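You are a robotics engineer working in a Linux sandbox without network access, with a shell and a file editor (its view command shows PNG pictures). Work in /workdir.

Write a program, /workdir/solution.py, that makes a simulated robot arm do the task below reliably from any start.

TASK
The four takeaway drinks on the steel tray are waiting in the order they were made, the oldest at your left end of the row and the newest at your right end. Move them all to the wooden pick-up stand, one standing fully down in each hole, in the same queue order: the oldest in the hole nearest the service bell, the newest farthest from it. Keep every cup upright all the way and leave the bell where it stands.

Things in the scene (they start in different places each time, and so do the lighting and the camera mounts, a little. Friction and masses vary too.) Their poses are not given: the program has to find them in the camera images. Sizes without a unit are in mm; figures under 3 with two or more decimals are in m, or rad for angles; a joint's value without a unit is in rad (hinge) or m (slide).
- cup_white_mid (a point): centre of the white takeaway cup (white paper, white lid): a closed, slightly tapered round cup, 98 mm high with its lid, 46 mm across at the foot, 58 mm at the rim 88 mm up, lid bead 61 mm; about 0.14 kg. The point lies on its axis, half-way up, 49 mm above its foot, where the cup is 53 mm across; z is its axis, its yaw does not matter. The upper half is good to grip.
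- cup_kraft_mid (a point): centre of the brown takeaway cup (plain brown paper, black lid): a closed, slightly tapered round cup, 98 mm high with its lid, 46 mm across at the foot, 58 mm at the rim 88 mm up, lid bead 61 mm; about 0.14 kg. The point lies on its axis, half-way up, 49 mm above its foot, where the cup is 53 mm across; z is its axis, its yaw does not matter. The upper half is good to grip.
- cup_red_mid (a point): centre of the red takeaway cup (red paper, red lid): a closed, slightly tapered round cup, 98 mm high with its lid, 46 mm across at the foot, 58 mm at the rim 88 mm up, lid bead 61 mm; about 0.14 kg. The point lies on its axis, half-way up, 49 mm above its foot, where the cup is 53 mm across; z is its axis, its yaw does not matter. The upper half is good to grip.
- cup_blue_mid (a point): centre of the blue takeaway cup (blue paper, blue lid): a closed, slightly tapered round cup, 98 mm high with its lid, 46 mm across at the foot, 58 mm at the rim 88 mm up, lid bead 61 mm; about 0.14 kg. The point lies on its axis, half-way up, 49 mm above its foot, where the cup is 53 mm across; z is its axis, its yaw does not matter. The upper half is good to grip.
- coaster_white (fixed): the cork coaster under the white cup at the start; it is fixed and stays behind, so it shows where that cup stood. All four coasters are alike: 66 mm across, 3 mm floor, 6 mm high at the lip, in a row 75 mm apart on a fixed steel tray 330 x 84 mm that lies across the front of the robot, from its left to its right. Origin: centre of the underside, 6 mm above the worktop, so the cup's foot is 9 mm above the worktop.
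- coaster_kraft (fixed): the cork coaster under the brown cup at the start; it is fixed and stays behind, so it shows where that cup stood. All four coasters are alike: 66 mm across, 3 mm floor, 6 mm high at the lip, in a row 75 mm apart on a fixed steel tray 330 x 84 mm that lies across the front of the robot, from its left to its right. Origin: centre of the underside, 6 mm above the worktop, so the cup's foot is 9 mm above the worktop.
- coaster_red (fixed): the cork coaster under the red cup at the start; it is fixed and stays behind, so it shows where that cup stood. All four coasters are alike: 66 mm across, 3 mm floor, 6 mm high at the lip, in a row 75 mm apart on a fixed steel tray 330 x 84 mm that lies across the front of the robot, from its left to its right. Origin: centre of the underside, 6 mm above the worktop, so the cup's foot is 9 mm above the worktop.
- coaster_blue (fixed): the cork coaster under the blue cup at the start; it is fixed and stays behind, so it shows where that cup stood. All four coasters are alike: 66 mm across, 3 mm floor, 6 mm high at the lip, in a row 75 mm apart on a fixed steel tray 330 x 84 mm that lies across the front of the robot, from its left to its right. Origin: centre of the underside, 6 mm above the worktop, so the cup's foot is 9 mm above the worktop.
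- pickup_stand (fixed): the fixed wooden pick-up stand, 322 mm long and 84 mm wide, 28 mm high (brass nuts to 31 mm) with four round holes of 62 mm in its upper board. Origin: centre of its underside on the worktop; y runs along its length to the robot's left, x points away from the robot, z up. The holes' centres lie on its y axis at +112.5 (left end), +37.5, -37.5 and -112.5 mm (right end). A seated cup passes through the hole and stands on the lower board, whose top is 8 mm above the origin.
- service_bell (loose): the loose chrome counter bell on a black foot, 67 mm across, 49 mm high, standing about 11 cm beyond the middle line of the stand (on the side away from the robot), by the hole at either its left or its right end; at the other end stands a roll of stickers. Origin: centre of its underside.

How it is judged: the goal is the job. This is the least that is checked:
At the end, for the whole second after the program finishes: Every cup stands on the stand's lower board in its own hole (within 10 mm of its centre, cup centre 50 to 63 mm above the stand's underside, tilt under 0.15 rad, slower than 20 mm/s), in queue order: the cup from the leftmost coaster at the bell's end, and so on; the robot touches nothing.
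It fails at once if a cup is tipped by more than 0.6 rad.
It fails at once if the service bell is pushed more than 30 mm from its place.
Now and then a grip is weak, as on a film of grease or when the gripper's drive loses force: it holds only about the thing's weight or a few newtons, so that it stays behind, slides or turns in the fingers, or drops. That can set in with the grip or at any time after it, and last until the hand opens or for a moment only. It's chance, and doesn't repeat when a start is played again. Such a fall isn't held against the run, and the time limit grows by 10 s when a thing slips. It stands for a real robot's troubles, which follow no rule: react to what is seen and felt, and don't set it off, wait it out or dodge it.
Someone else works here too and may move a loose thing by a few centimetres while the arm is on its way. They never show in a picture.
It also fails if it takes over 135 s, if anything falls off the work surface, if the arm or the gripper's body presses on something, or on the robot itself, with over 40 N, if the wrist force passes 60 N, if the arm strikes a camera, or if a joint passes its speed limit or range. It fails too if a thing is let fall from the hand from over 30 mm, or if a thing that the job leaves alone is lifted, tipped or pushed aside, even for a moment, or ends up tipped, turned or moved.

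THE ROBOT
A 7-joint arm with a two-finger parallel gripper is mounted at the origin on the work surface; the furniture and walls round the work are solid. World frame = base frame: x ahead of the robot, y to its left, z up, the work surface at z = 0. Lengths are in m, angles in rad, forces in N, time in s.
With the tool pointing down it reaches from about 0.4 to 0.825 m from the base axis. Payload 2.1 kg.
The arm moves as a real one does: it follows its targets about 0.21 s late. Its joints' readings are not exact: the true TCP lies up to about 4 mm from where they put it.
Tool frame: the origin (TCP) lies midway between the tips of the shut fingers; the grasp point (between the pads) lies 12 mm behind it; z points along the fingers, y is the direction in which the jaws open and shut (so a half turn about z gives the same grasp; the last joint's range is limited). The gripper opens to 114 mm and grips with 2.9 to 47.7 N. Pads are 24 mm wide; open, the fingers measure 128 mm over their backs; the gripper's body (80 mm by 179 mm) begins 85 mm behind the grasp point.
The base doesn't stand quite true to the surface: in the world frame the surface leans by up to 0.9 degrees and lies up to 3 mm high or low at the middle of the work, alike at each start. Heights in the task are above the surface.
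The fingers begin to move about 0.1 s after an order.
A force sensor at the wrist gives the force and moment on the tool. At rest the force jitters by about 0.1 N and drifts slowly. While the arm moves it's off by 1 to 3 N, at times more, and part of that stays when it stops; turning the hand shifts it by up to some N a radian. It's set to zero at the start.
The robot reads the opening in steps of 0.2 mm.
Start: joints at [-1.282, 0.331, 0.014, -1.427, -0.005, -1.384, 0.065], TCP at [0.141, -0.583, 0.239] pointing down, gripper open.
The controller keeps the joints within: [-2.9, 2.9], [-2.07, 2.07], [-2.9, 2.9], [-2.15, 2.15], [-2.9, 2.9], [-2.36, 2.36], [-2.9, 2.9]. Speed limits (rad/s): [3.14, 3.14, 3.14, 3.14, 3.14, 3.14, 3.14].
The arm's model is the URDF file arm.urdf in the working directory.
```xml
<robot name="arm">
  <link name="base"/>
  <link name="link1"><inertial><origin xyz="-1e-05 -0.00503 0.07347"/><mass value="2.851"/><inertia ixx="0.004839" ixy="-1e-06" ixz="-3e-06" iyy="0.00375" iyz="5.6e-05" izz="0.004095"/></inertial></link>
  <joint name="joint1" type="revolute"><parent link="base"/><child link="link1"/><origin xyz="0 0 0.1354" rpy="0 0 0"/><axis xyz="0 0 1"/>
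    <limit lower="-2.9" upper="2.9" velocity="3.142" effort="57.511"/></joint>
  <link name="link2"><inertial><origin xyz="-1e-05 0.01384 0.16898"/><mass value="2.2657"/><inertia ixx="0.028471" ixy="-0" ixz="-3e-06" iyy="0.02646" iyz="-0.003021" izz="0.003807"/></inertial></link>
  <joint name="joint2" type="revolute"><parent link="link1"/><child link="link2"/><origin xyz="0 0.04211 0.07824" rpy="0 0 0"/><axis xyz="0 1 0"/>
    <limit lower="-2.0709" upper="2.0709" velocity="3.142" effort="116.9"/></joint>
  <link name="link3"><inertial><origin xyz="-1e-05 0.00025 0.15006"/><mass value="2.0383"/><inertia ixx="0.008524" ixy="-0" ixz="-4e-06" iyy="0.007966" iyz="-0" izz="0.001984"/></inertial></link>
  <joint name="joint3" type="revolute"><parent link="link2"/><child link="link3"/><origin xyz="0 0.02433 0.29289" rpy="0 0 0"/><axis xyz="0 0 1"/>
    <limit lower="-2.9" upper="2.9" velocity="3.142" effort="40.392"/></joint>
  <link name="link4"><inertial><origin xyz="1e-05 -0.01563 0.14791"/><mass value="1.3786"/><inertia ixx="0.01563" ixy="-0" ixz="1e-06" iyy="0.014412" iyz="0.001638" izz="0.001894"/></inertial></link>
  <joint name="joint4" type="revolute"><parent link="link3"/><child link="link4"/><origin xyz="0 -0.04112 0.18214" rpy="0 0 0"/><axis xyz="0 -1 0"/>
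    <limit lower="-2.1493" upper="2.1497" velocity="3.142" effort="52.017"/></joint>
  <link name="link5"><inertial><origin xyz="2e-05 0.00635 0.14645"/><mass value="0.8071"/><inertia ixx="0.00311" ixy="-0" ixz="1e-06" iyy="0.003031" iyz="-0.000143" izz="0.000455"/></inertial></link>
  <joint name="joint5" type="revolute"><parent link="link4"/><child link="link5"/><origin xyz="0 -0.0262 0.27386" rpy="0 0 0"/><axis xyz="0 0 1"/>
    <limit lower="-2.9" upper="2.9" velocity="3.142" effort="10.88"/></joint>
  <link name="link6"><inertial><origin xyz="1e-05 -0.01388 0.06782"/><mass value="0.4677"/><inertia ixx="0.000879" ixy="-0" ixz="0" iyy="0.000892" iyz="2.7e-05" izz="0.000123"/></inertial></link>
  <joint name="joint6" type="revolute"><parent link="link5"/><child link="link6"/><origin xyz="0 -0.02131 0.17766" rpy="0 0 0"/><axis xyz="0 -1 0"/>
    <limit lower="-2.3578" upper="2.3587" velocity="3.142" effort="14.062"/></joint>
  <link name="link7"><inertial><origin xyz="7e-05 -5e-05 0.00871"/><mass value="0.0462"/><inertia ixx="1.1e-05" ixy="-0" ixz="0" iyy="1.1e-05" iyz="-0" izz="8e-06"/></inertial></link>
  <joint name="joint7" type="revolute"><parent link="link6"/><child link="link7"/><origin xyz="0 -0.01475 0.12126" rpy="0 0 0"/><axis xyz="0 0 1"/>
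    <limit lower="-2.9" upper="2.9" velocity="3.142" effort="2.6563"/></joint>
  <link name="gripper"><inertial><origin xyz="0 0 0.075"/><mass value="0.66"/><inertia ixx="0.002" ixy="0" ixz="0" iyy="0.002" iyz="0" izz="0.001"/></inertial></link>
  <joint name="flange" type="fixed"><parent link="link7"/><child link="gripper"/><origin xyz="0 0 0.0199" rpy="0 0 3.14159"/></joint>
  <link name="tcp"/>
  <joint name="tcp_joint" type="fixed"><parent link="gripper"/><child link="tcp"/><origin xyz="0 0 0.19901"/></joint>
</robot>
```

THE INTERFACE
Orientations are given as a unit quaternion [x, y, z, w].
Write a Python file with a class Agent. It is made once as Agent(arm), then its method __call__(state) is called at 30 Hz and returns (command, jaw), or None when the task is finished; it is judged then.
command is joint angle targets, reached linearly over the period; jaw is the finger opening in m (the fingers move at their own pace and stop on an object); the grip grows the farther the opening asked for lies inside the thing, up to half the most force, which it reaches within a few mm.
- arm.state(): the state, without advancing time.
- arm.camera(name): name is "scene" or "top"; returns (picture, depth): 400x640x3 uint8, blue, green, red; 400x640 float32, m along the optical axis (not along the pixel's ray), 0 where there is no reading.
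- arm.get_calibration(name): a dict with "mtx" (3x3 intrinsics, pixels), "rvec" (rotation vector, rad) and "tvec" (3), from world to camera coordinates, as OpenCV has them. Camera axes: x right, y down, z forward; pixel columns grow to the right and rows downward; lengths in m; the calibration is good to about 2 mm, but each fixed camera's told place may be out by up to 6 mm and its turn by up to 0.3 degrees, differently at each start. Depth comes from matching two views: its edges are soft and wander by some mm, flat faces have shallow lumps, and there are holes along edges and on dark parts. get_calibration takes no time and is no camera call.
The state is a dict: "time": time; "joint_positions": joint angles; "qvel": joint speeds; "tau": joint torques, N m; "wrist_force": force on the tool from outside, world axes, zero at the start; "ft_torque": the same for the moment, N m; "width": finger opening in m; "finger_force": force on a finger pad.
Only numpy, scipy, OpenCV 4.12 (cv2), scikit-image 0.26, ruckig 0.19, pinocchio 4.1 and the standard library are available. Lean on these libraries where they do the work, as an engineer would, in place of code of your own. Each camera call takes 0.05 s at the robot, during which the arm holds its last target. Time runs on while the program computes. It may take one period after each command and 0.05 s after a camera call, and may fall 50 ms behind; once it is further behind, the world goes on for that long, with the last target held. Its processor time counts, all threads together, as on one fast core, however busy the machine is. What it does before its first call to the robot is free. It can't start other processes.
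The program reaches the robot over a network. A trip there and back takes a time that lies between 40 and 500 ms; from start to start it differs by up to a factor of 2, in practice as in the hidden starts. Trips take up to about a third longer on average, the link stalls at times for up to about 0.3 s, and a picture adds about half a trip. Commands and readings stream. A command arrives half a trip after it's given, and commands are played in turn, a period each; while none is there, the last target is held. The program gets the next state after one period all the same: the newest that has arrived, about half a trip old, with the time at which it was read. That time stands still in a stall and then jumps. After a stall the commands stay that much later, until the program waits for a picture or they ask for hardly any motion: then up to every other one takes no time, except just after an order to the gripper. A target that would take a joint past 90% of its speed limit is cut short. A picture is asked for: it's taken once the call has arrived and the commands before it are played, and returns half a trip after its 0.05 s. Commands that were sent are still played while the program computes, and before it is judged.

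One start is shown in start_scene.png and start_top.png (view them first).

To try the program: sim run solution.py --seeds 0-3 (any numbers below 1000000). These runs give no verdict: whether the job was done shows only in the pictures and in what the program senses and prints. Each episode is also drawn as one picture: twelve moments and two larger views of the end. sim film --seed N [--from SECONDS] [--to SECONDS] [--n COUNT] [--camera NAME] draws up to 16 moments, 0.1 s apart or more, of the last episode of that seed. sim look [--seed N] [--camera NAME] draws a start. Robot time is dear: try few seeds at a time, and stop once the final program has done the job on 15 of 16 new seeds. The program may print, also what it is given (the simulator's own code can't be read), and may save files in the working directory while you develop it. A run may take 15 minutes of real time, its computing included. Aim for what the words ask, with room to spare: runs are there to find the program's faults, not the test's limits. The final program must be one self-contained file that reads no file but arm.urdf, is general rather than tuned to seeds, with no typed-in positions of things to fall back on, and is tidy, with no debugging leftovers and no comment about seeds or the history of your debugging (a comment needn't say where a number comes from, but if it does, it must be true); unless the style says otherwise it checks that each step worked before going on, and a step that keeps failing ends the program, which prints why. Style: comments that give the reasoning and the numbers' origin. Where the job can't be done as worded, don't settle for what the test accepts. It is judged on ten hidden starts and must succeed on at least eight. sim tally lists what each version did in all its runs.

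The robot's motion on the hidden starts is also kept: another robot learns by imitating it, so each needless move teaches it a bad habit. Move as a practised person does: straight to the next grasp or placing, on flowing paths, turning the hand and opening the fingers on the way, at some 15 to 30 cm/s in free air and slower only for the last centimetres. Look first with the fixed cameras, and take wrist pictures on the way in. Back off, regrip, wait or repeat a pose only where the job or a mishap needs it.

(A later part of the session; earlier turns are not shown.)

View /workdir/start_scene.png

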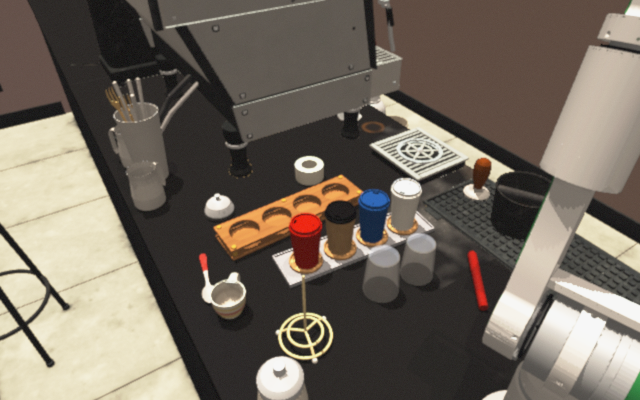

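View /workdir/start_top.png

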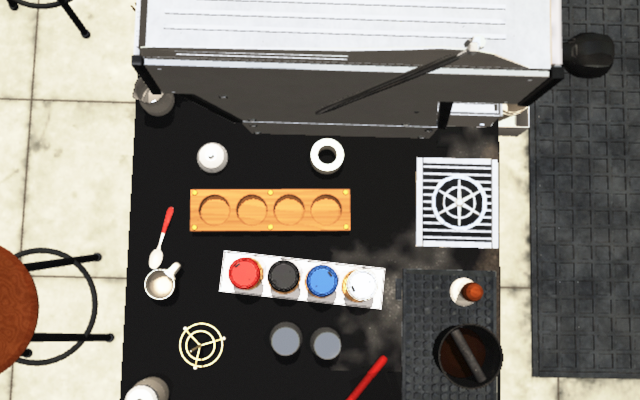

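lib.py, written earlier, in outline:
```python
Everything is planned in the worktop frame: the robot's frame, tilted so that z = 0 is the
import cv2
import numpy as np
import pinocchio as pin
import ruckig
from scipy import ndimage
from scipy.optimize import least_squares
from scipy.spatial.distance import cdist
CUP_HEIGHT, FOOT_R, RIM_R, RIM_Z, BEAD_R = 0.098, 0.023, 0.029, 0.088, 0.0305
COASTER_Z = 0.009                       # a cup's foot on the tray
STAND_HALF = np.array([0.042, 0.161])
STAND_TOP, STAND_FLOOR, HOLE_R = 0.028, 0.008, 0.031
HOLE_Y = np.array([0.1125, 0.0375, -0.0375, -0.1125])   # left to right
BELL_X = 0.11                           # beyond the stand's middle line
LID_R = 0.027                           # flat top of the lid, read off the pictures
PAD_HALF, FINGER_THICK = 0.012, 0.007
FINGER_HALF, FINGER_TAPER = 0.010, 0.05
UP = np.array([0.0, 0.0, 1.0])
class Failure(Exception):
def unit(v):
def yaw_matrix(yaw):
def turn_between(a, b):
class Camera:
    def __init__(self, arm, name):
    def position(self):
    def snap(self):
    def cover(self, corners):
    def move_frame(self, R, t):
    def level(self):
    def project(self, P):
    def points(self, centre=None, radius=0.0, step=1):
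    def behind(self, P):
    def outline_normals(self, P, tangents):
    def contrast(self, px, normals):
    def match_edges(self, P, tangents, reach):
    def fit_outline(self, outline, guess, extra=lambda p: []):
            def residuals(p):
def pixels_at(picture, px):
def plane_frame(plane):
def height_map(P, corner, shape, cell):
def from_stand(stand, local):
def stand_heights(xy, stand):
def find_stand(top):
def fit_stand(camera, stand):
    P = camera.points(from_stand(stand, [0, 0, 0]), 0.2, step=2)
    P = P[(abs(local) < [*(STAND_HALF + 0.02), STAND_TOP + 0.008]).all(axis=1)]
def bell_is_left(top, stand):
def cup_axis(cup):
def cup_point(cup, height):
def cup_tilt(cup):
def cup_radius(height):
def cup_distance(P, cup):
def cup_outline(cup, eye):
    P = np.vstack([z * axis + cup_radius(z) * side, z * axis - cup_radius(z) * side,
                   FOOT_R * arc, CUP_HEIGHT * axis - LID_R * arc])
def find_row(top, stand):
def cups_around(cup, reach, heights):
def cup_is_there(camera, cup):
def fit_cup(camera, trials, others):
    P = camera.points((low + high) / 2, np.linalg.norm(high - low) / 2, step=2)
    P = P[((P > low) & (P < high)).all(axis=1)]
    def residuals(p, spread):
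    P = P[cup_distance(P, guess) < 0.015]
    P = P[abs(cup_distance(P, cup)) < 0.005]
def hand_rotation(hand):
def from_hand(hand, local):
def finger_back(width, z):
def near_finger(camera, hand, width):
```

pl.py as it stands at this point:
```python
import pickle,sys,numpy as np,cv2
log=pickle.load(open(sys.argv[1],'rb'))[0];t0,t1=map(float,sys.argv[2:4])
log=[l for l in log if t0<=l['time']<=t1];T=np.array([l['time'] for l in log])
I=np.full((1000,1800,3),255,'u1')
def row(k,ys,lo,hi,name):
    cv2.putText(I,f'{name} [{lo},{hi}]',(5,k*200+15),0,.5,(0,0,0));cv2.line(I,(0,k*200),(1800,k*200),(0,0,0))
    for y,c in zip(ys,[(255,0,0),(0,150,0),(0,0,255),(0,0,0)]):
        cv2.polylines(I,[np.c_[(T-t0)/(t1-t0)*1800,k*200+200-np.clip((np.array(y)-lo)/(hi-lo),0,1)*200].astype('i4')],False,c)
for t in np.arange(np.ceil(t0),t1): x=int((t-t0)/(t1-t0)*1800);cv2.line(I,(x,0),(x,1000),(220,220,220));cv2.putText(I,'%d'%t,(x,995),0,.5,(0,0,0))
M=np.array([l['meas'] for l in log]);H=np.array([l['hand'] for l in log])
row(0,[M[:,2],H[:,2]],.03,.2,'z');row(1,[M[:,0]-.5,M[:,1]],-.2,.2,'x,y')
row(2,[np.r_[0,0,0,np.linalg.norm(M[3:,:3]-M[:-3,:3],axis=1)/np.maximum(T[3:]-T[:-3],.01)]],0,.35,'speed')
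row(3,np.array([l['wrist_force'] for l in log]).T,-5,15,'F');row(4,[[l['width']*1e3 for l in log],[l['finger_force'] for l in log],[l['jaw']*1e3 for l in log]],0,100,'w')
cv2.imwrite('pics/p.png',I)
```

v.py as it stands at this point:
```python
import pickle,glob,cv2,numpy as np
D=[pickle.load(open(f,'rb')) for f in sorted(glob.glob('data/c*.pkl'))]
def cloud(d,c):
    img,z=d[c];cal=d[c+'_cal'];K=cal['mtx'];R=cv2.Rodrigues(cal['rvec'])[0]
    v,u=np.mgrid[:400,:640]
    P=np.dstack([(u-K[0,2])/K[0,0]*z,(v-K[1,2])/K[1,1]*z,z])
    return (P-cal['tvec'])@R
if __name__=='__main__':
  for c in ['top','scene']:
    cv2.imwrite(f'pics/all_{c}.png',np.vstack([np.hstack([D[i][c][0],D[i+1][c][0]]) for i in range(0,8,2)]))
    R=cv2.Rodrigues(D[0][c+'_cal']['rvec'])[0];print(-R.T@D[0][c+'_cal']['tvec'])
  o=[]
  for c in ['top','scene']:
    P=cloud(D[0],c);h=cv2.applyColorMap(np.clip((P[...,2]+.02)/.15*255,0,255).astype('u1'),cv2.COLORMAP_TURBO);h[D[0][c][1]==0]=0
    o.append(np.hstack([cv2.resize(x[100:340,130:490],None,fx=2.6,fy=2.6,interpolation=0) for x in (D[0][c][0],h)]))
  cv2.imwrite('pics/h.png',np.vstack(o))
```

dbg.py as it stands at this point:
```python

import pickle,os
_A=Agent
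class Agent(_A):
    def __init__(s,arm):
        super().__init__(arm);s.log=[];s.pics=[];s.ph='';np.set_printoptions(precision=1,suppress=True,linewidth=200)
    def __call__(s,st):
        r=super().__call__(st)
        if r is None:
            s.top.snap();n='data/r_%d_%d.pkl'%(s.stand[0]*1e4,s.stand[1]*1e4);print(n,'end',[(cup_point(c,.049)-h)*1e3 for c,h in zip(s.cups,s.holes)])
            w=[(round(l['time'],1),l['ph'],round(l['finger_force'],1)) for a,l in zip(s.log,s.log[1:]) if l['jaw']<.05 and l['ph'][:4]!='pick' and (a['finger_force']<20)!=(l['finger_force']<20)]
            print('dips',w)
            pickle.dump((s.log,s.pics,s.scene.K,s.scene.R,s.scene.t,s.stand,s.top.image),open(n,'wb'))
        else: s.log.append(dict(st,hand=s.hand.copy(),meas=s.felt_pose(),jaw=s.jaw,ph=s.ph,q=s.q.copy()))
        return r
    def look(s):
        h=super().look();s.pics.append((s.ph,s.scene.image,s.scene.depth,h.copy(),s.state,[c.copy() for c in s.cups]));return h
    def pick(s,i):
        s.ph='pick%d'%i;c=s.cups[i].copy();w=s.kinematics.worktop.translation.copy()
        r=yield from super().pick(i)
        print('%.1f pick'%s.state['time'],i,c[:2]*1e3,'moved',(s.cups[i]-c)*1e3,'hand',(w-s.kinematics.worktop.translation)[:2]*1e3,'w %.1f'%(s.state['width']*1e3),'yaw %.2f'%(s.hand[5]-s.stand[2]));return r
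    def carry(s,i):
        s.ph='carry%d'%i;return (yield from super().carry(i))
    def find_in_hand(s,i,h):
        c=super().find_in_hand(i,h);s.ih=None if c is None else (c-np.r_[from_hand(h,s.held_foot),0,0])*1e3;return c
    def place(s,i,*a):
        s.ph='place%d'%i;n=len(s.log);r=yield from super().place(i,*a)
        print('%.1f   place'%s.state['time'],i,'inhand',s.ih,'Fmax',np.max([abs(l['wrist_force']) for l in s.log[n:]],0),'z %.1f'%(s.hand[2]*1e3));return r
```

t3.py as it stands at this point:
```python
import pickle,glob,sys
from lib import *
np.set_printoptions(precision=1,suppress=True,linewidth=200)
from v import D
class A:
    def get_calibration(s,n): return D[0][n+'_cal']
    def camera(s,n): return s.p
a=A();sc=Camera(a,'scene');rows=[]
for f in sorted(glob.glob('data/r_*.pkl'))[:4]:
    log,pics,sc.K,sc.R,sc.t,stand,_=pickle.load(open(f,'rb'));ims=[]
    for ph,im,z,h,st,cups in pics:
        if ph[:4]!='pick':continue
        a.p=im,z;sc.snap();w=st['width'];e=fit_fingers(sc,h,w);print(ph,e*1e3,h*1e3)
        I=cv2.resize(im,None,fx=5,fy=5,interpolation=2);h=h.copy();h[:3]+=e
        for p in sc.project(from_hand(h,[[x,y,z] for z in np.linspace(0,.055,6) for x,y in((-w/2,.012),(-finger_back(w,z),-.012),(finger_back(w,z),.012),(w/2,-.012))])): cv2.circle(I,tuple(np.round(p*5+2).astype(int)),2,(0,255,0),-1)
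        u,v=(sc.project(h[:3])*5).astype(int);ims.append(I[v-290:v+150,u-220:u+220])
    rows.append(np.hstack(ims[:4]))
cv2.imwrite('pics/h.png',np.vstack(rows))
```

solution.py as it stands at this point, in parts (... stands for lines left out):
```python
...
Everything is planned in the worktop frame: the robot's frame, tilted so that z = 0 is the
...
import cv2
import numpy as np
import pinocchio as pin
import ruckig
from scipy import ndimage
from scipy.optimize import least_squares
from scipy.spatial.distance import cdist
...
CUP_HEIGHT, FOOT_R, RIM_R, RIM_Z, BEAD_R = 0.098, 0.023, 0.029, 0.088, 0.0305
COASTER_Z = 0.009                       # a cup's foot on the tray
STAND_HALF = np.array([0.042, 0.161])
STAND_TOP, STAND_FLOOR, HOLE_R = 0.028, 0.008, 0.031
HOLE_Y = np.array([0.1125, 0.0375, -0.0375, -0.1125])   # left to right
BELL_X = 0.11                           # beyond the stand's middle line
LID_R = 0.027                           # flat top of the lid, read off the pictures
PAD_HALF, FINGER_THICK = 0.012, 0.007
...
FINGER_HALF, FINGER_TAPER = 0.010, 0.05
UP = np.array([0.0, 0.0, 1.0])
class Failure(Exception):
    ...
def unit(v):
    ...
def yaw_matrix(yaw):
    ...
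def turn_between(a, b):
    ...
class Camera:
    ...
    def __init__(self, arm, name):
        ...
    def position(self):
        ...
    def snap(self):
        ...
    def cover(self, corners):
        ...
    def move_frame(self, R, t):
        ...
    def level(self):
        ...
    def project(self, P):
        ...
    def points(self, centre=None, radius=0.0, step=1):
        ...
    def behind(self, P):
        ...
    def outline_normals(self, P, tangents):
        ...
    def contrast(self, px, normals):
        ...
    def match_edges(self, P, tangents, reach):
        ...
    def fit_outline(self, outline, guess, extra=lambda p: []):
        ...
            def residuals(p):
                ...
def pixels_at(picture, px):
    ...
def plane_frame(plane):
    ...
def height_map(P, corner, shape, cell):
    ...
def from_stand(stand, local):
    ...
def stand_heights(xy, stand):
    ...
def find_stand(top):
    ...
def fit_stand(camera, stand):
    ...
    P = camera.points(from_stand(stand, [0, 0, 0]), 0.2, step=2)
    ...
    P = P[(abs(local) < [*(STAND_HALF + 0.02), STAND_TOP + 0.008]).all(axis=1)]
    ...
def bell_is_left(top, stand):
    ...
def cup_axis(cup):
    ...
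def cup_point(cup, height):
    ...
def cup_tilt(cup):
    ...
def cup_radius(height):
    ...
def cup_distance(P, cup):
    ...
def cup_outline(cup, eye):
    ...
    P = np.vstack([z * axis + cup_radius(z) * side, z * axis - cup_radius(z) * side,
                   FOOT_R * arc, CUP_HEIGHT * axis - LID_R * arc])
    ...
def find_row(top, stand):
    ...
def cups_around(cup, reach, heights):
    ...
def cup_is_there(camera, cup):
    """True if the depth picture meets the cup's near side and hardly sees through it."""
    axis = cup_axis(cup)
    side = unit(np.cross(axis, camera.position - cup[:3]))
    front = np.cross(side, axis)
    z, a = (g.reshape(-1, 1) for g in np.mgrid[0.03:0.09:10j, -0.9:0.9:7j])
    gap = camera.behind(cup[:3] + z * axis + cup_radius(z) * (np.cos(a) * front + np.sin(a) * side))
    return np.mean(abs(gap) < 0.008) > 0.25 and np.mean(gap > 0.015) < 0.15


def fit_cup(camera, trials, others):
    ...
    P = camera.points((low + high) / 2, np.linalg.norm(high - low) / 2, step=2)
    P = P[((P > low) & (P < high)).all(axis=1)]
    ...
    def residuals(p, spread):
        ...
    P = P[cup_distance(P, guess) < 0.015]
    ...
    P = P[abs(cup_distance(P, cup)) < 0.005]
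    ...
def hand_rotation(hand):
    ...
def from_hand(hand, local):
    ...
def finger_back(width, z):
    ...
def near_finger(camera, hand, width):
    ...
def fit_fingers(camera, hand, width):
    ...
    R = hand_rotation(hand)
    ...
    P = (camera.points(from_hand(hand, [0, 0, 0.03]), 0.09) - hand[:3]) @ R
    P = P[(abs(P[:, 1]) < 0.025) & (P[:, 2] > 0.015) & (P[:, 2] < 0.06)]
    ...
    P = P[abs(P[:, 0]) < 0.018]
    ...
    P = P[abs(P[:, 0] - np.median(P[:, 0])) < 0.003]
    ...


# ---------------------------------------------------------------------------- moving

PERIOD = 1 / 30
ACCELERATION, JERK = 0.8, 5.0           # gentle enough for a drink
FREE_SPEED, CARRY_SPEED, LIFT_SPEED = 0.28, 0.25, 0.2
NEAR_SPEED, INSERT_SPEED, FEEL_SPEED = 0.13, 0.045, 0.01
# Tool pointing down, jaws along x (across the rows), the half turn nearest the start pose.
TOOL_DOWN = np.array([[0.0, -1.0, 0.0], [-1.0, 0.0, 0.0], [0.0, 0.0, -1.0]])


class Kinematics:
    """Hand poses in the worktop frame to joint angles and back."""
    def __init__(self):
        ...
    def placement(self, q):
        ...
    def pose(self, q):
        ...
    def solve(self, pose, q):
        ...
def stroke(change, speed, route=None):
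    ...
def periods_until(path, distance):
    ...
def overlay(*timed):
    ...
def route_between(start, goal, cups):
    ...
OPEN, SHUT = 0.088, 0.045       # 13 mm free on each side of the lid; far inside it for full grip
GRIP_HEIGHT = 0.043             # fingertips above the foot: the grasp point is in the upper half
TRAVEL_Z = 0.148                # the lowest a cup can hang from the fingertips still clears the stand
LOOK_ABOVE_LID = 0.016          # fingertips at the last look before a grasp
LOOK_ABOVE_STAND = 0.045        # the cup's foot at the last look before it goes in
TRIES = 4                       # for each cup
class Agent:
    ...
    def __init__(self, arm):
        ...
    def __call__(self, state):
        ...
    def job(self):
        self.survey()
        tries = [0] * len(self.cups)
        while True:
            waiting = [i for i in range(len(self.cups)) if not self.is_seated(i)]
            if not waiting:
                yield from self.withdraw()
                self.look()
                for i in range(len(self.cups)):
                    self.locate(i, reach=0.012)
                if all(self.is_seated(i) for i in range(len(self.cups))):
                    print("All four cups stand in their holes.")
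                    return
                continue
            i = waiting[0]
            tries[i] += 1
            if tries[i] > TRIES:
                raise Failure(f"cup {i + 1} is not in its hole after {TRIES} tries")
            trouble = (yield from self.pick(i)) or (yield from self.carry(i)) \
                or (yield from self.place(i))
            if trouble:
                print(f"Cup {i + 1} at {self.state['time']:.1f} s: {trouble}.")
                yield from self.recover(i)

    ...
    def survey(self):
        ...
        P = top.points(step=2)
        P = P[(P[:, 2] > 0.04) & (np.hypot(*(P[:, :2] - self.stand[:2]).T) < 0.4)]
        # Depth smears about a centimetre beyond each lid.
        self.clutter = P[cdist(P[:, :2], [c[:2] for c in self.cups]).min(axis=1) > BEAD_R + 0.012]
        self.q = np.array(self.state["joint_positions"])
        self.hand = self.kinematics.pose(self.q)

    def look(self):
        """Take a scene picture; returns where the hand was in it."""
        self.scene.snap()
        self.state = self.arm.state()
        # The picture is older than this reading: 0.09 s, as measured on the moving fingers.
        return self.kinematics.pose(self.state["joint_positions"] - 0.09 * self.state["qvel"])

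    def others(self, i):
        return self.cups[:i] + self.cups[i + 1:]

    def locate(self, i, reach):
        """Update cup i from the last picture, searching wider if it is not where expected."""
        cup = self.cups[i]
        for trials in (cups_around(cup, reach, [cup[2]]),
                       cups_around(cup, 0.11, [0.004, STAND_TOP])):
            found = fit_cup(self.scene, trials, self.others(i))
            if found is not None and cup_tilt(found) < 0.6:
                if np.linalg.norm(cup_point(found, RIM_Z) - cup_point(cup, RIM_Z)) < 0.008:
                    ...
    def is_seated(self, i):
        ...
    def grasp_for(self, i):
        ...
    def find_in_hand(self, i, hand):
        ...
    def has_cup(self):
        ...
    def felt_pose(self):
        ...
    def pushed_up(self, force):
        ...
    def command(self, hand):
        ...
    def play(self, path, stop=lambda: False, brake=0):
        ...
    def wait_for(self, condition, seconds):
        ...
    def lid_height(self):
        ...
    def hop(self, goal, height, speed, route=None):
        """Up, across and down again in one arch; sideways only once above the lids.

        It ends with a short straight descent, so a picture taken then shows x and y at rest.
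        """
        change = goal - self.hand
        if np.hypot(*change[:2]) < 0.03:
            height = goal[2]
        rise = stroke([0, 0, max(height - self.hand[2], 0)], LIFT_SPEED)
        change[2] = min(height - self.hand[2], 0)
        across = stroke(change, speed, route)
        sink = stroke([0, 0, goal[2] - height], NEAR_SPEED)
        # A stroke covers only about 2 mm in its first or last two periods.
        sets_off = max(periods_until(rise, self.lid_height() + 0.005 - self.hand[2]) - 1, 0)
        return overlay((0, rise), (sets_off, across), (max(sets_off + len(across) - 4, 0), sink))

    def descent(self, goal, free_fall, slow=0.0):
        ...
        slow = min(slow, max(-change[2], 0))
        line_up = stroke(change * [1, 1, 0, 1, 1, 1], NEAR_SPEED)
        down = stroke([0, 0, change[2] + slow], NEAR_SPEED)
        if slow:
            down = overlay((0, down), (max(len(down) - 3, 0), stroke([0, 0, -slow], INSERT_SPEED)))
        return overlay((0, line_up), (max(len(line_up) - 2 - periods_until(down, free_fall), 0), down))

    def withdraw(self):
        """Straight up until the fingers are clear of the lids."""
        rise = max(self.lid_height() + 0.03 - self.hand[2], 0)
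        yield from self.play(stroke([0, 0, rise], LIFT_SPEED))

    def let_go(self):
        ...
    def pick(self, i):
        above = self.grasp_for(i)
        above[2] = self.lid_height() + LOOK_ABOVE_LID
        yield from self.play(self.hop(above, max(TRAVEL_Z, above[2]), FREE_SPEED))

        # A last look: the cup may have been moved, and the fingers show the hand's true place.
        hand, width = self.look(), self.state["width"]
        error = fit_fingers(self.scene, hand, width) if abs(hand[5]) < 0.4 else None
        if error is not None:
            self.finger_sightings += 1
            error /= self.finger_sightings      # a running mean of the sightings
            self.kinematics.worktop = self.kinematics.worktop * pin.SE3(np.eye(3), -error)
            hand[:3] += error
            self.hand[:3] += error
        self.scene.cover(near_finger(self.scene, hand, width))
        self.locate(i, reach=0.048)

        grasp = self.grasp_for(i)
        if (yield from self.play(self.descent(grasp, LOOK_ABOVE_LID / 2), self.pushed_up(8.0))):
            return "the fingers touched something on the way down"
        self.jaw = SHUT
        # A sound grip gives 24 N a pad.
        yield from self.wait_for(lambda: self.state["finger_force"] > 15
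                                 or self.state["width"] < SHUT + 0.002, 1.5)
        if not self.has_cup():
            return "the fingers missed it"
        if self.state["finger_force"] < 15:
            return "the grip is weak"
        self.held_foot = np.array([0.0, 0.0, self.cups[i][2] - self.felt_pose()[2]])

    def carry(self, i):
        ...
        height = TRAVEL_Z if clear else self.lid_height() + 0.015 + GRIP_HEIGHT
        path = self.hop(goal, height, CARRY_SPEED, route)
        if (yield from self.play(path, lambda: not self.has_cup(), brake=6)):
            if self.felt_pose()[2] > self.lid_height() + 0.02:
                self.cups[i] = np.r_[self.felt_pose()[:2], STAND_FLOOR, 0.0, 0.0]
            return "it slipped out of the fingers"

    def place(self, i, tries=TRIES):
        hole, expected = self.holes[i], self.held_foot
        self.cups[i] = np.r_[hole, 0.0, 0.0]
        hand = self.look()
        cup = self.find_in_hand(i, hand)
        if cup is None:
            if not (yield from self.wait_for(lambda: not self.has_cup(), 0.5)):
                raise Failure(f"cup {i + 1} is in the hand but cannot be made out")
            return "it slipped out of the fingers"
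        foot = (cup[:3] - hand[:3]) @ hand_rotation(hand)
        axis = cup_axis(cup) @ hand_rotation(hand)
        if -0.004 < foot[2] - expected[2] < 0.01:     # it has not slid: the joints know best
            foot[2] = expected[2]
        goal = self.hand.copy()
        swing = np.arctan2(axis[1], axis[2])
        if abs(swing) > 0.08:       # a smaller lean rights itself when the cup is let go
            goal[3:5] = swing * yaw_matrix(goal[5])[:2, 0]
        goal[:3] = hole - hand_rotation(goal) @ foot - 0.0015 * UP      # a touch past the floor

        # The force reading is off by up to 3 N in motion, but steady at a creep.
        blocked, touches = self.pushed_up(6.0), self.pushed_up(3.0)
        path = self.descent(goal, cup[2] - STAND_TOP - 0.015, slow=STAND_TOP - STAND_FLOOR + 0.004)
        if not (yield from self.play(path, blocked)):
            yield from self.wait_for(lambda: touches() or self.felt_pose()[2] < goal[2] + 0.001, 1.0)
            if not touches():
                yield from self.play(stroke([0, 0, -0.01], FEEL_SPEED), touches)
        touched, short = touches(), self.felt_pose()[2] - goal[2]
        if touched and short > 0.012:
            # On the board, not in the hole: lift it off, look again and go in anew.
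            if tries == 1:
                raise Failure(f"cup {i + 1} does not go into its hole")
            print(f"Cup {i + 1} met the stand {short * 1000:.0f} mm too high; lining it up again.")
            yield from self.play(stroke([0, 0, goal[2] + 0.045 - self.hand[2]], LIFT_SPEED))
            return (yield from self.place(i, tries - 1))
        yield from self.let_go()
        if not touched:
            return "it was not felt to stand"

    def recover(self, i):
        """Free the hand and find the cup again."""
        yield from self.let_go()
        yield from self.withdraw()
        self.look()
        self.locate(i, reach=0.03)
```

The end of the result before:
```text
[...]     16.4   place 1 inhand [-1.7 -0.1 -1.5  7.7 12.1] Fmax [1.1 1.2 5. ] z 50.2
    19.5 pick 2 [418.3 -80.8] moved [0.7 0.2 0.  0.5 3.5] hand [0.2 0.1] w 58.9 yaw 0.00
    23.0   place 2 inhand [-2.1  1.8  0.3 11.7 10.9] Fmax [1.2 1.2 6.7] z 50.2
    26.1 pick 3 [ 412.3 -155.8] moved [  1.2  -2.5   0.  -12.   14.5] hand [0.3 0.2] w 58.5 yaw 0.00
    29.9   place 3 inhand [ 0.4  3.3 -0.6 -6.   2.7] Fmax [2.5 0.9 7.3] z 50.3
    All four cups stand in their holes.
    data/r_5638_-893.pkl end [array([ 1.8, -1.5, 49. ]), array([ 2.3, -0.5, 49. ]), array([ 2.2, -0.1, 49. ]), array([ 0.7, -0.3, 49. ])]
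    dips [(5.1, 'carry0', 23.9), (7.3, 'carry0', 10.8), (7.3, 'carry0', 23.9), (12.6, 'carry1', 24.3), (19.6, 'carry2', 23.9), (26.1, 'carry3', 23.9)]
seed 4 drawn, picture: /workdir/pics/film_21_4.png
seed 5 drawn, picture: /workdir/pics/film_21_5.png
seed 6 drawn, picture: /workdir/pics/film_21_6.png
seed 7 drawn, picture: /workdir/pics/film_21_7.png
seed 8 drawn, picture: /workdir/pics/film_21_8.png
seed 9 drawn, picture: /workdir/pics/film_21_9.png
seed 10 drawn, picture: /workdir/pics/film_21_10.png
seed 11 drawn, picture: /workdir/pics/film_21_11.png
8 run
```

```bash
cd /workdir; cat > t5.py <<'E'
import pickle,sys
from lib import *
ims=[]
for f,ph0 in [a.split(':') for a in sys.argv[1:]]:
    log,pics,K,R,t,stand,_=pickle.load(open('data/r_%s.pkl'%f,'rb'))
    for ph,im,z,h,st,cups in pics:
        if ph!=ph0: continue
        p=K@(R@h[:3]+t);u,v=(p[:2]/p[2]).astype(int);print(ph,h,st['width'],st['finger_force'])
        d=cv2.applyColorMap(np.clip((z-p[2]+.1)/.25*255,0,255).astype('u1'),cv2.COLORMAP_TURBO);d[z==0]=0
        ims.append(np.vstack([cv2.resize(x[v-60:v+60,u-45:u+45],None,fx=5,fy=5,interpolation=2) for x in (im,d)]))
cv2.imwrite('pics/h.png',np.hstack(ims))
E
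python t5.py 5703_-362:place0 5630_-549:pick2 5630_-549:place2 5732_-557:place1; python pl.py data/r_5630_-549.pkl 16 23; cp pics/p.png pics/p1.png;  python pl.py data/r_5703_-362.pkl 2 9; python -c "
import cv2,numpy as np
cv2.imwrite('pics/p.png',np.hstack([cv2.resize(cv2.imread(f),(900,1000),interpolation=3) for f in ('pics/p1.png','pics/p.png')]))"
```

View /workdir/pics/h.png

View /workdir/pics/p.png

```text
place0 [ 0.58136588  0.07645138  0.12682899  0.00139405 -0.00819326 -0.07293695] 0.057551 23.85009520003223
pick2 [ 0.43794348 -0.08322114  0.13547237 -0.00098729 -0.00308584 -0.00461867] 0.088074 0.0
place2 [ 5.63555833e-01 -9.25910329e-02  1.20009556e-01 -6.31551199e-05
 -2.11577152e-03 -9.14118070e-03] 0.058249999999999996 23.850115241948515
place1 [ 0.57910296 -0.09311186  0.12825201 -0.00093858 -0.0085198   0.07989277] 0.057784 23.817014917731285
```

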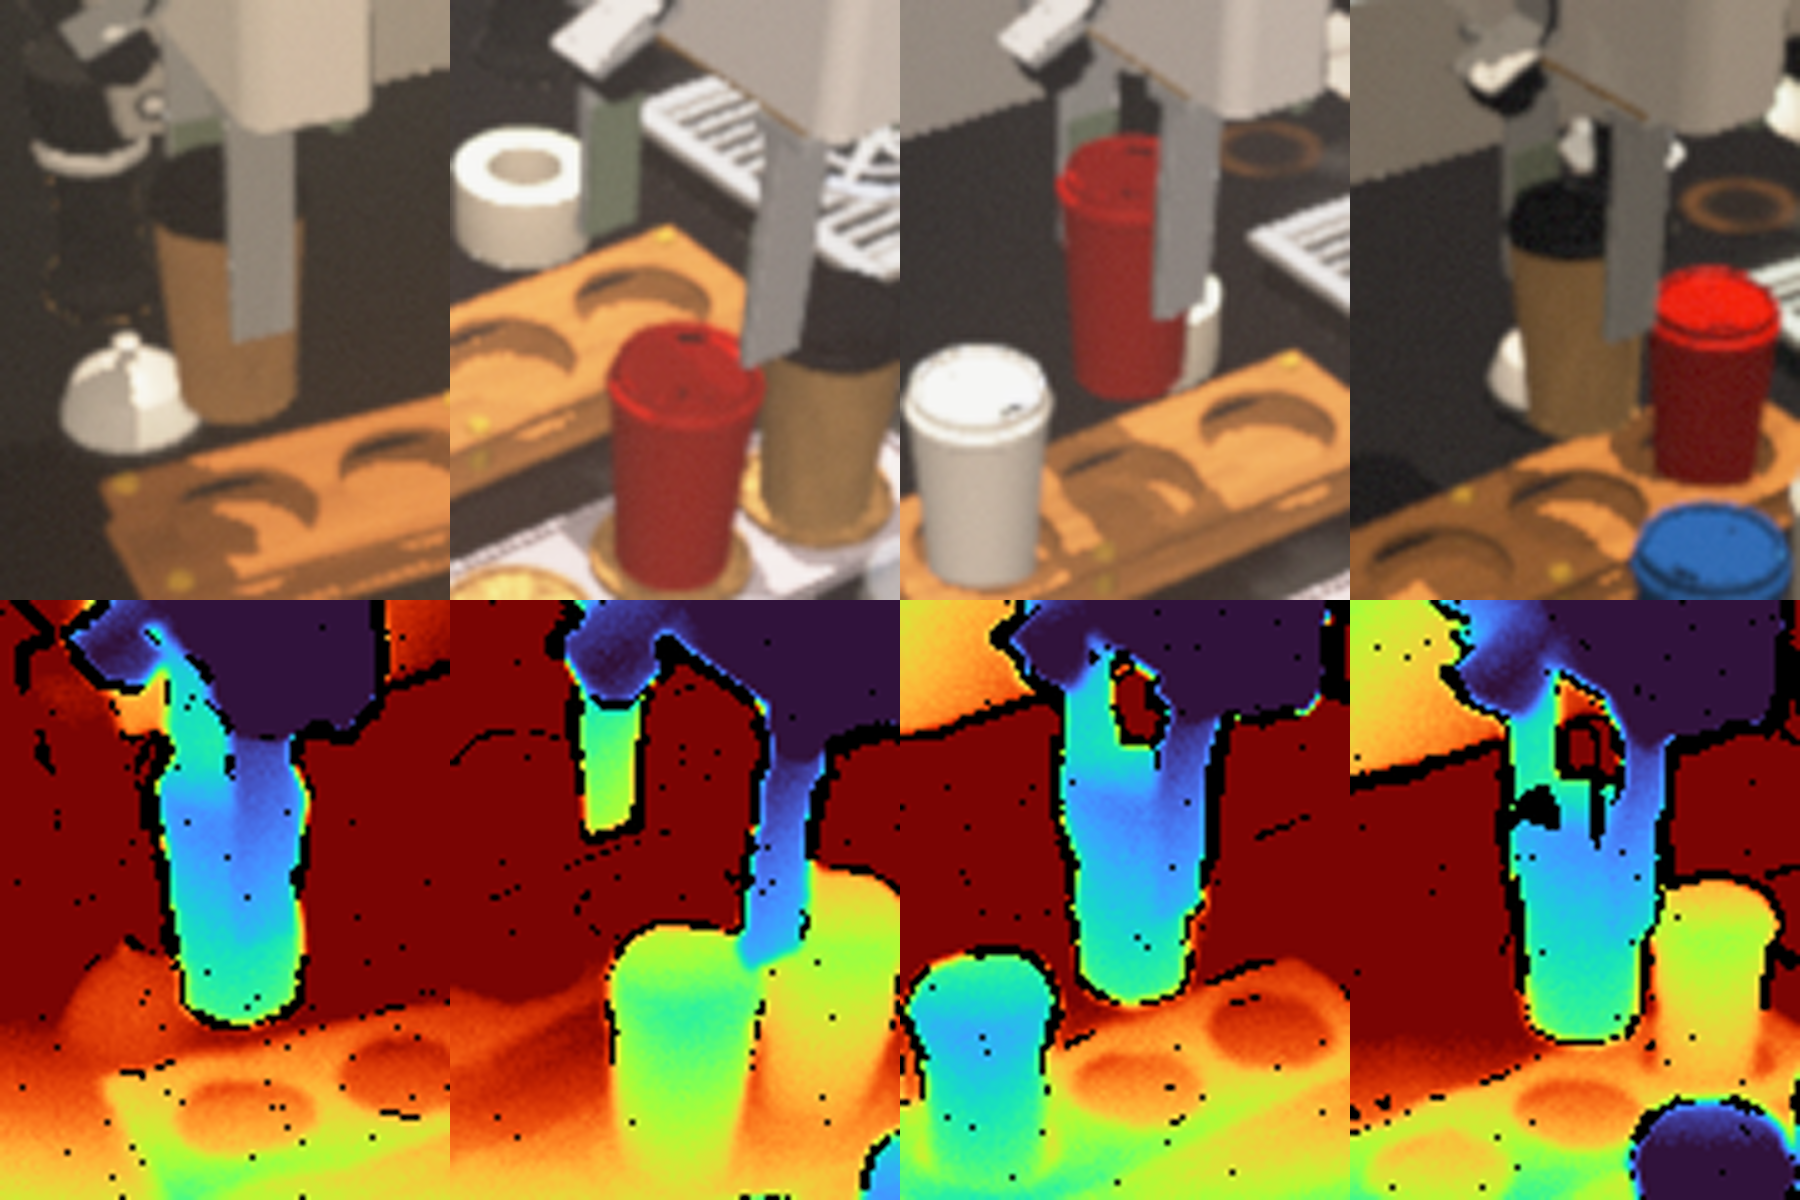

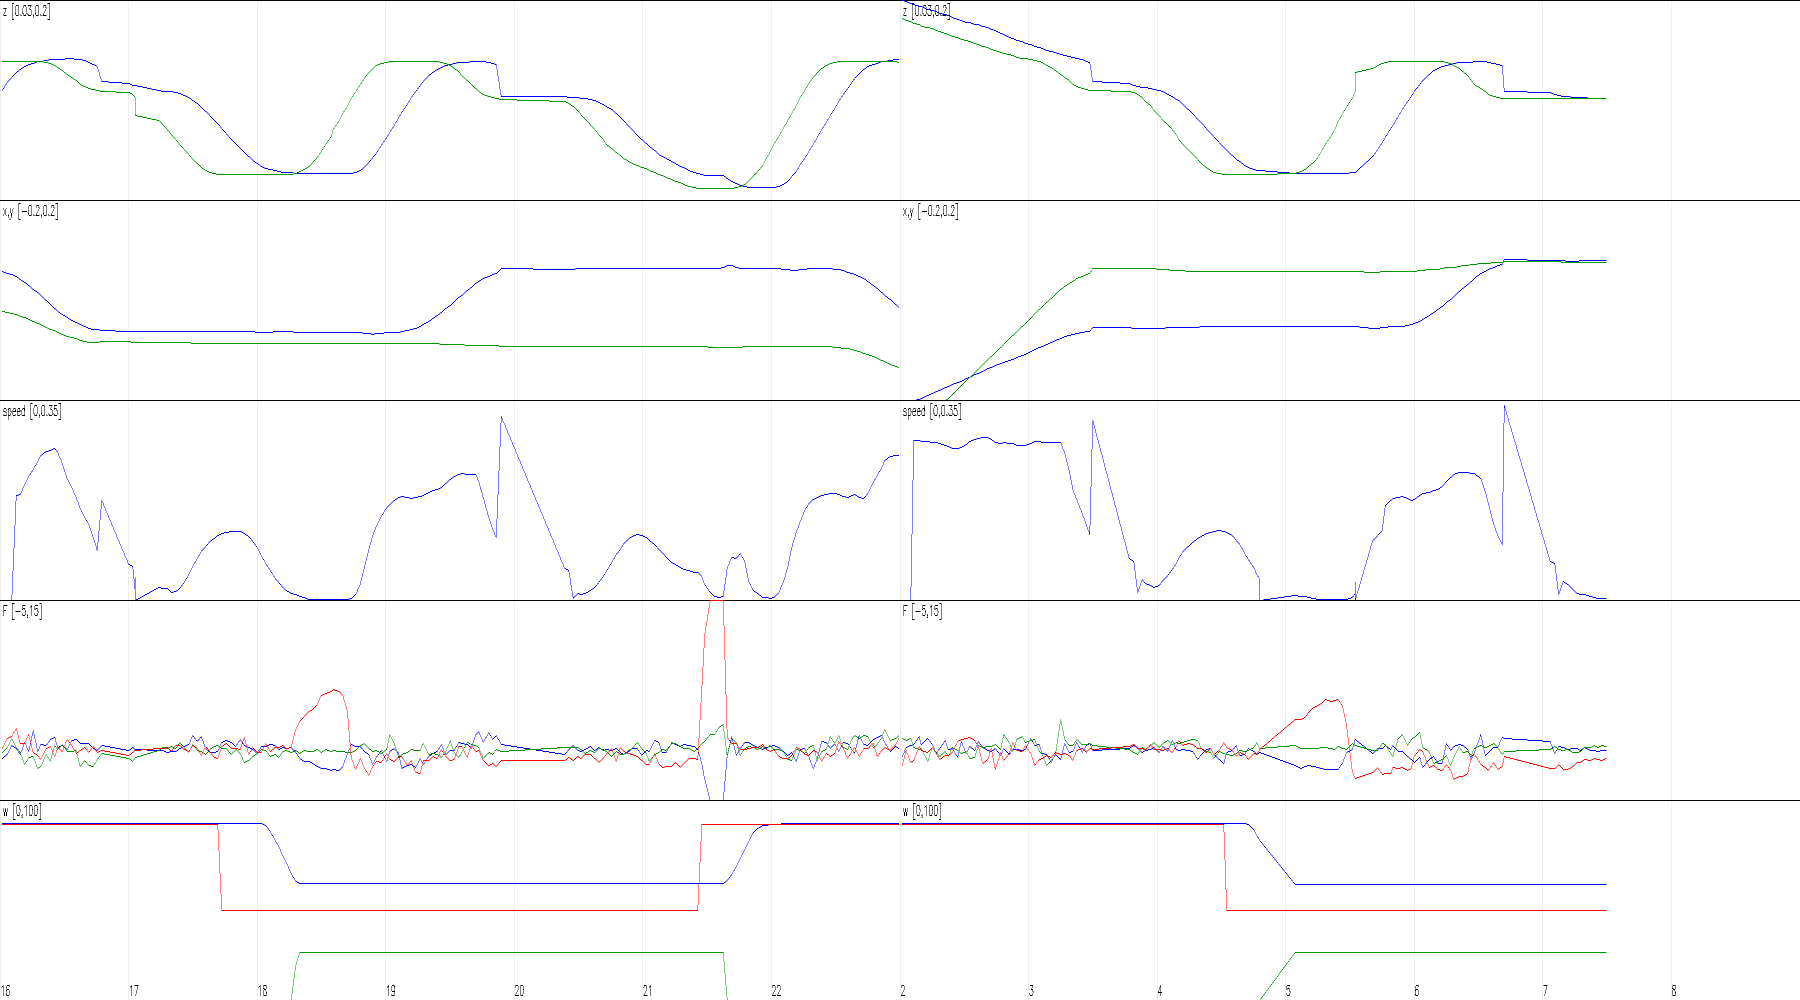

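```bash
cd /workdir; python - <<'E'
s=open('part1.py').read()
s=s.replace('''    """True if the depth picture meets the cup's near side and hardly sees through it."""''','''    """True if the depth picture meets the cup's near side wherever that is not hidden."""''')
s=s.replace("np.mgrid[0.03:0.09:10j, -0.9:0.9:7j]","np.mgrid[0.01:0.09:14j, -0.9:0.9:9j]")
s=s.replace('''    return np.mean(abs(gap) < 0.008) > 0.25 and np.mean(gap > 0.015) < 0.15
''','''    gap = gap[gap > -0.012]
    return len(gap) >= 20 and np.mean(gap < 0.01) > 0.75
''')
open('part1.py','w').write(s)
s=open('part2.py').read()
s=s.replace("NEAR_SPEED, INSERT_SPEED, FEEL_SPEED = 0.13, 0.045, 0.01","NEAR_SPEED, SINK_SPEED, INSERT_SPEED, FEEL_SPEED = 0.13, 0.09, 0.045, 0.01")
open('part2.py','w').write(s)
s=open('part3.py').read()
s=s.replace("goal[2] - height], NEAR_SPEED)","goal[2] - height], SINK_SPEED)").replace("len(across) - 4, 0)","len(across) - 3, 0)")
a=s.index("    def look(self)");b=s.index("    def others")
s=s[:a]+'''    def look(self):
        """Take a scene picture; returns where the hand was in it."""
        lag = np.linalg.norm((self.felt_pose() - self.hand)[:3])
        asked = self.state["time"]
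        self.scene.snap()
        self.state = self.arm.state()
        if lag > 0.005 and self.state["time"] - asked > STALL:
            # There is no telling when in the stall it was taken. By now the arm is at rest.
            return self.look()
        # The picture is older than this reading: 0.11 s, as measured on the moving fingers.
        return self.kinematics.pose(self.state["joint_positions"] - 0.11 * self.state["qvel"])

'''+s[b:]
s=s.replace('''TRIES = 4 ''','''STALL = 0.4                     # a picture that takes longer (s) was held up on the link
TRIES = 4 ''')
s=s.replace('''    def withdraw(self):''','''    def ease_off(self):
        """The targets lead the arm; take them back up to it at once, so that it does not press."""
        lead = np.r_[0, 0, max(self.felt_pose()[2] - self.hand[2], 0), 0, 0, 0]
        yield from self.play(np.outer([1 / 3, 2 / 3, 1], lead))

    def withdraw(self):''')
s=s.replace('''            return "the fingers touched''','''            yield from self.ease_off()
            return "the fingers touched''')
a=s.index("    def place(");b=s.index("    def recover")
s=s[:a]+'''    def place(self, i, tries=TRIES):
        hole, slipped = self.holes[i], "it slipped out of the fingers"
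        self.cups[i] = np.r_[hole, 0.0, 0.0]
        hand = self.look()
        if not self.has_cup():
            return slipped
        cup = self.find_in_hand(i, hand)
        goal, foot = self.hand.copy(), self.held_foot
        slow = STAND_TOP - STAND_FLOOR + 0.004
        if cup is None:
            print(f"Cup {i + 1} is hard to see in the hand; putting it down by feel.")
            slow = np.inf
        else:
            foot = (cup[:3] - hand[:3]) @ hand_rotation(hand)
            # It can only have slid down; within the picture's error the joints know best.
            if foot[2] > self.held_foot[2] - 0.004:
                foot[2] = self.held_foot[2]
            _, y, z = cup_axis(cup) @ hand_rotation(hand)
            if abs(y / z) > 0.08:       # turn it upright; a smaller lean rights itself
                goal[3:5] += np.arctan(y / z) * yaw_matrix(goal[5])[:2, 0]
        goal[:3] = hole - hand_rotation(goal) @ foot - 0.0015 * UP      # a touch past the floor

        # The force reading is off by up to 3 N in motion, but steadier at a creep.
        blocked, touches = self.pushed_up(6.0), self.pushed_up(3.0)
        path = self.descent(goal, self.hand[2] + foot[2] - STAND_TOP - 0.015, slow)
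        if not (yield from self.play(path, lambda: blocked() or not self.has_cup())):
            yield from self.wait_for(lambda: touches() or self.felt_pose()[2] < goal[2] + 0.001, 1.0)
            if not touches():
                yield from self.play(stroke([0, 0, -0.01], FEEL_SPEED), touches)
        held, touched, short = self.has_cup(), touches(), self.felt_pose()[2] - goal[2]
        if held and touched and short > 0.012:
            # It is on the board, or has slid since the picture: lift it and look again.
            print(f"Cup {i + 1} met the stand {short * 1000:.0f} mm early.")
            yield from self.ease_off()
            if tries == 1:
                raise Failure(f"cup {i + 1} does not go into its hole")
            yield from self.play(stroke([0, 0, 0.03], NEAR_SPEED))
            return (yield from self.place(i, tries - 1))
        self.jaw = OPEN
        yield from self.ease_off()
        yield from self.let_go()
        if not held:
            return slipped
        if not touched:
            return "it was not felt to stand"

'''+s[b:]
s=s.replace('''        self.look()
        self.locate(i, reach=0.03)''','''        self.look()
        self.locate(i, reach=0.03)''')
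open('part3.py','w').write(s)
s=open('dbg.py').read()
s=s.replace("for a,l in zip(s.log,s.log[1:]) if l['jaw']<.05 and l['ph'][:4]!='pick'","for a,l in zip(s.log,s.log[1:]) if l['jaw']<.05 and a['ph'][:4]!='pick' and l['ph'][:4]!='pick'")
s=s.replace("h=super().look();","t=s.state['time'];h=super().look();s.dts=getattr(s,'dts',[])+[round(s.state['time']-t,2)];").replace("print('dips',w)","print('dips',w,'dts',s.dts)")
open('dbg.py','w').write(s)
E
cat part1.py part2.py part3.py > solution.py; cat > t6.py <<'E'
import pickle,glob
import solution as S
from solution import *
np.set_printoptions(precision=1,suppress=True,linewidth=200)
from v import D
class A:
    def get_calibration(s,n): return D[0][n+'_cal']
    def camera(s,n): return s.p
a=A();g=Agent(a);sc=g.scene;st_=[];dts=[]
def there(camera,cup):
    axis = cup_axis(cup);side = unit(np.cross(axis, camera.position - cup[:3]));front = np.cross(side, axis)
    z, a = (g.reshape(-1, 1) for g in np.mgrid[0.01:0.09:14j, -0.9:0.9:9j])
    gap = camera.behind(cup[:3] + z * axis + cup_radius(z) * (np.cos(a) * front + np.sin(a) * side));gap=gap[gap>-.012]
    st_.append((len(gap),round(np.mean(gap<.01),2),ph,f));return True
S.cup_is_there=there
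for f in sorted(glob.glob('data/r_*.pkl')):
    log,pics,sc.K,sc.R,sc.t,stand,_=pickle.load(open(f,'rb'))
    for n,(ph,im,z,h,st,cups) in enumerate(pics):
        a.p=im,z;sc.snap();g.cups=list(cups);g.state=st;i=int(ph[-1])
        dts.append(st['time']-[l for l in log if l['time']<st['time']][-1]['time'])
        if n==8:
            for i in range(4): g.locate(i,.012)
        elif ph[:4]=='pick': sc.cover(near_finger(sc,h,st['width']));g.locate(i,.048)
        else: g.held_foot=np.array([0,0,-.043]);g.find_in_hand(i,h)
print(sorted(st_)[:8]);print(sorted(st_,key=lambda x:x[1])[:8]);print(np.percentile(dts,[0,25,50,75,90,95,100])*1e3)
E
python t6.py
```

```text
[(60, np.float64(0.83), 'place0', 'data/r_5703_-362.pkl'), (62, np.float64(0.85), 'place3', 'data/r_5684_-554.pkl'), (64, np.float64(0.95), 'place3', 'data/r_5576_466.pkl'), (65, np.float64(0.95), 'place3', 'data/r_5782_-466.pkl'), (66, np.float64(0.91), 'place1', 'data/r_5776_-733.pkl'), (66, np.float64(0.95), 'place2', 'data/r_5630_-549.pkl'), (66, np.float64(0.98), 'place3', 'data/r_5564_-54.pkl'), (66, np.float64(1.0), 'place2', 'data/r_5684_-554.pkl')]
[(60, np.float64(0.83), 'place0', 'data/r_5703_-362.pkl'), (62, np.float64(0.85), 'place3', 'data/r_5684_-554.pkl'), (73, np.float64(0.88), 'place1', 'data/r_5576_466.pkl'), (67, np.float64(0.88), 'place1', 'data/r_5684_-554.pkl'), (81, np.float64(0.89), 'place0', 'data/r_5564_-54.pkl'), (85, np.float64(0.89), 'place0', 'data/r_5638_-893.pkl'), (113, np.float64(0.89), 'place3', 'data/r_5702_162.pkl'), (70, np.float64(0.9), 'place2', 'data/r_5536_-134.pkl')]
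[116.6 158.4 200.  258.3 333.3 366.7 458.3]
```

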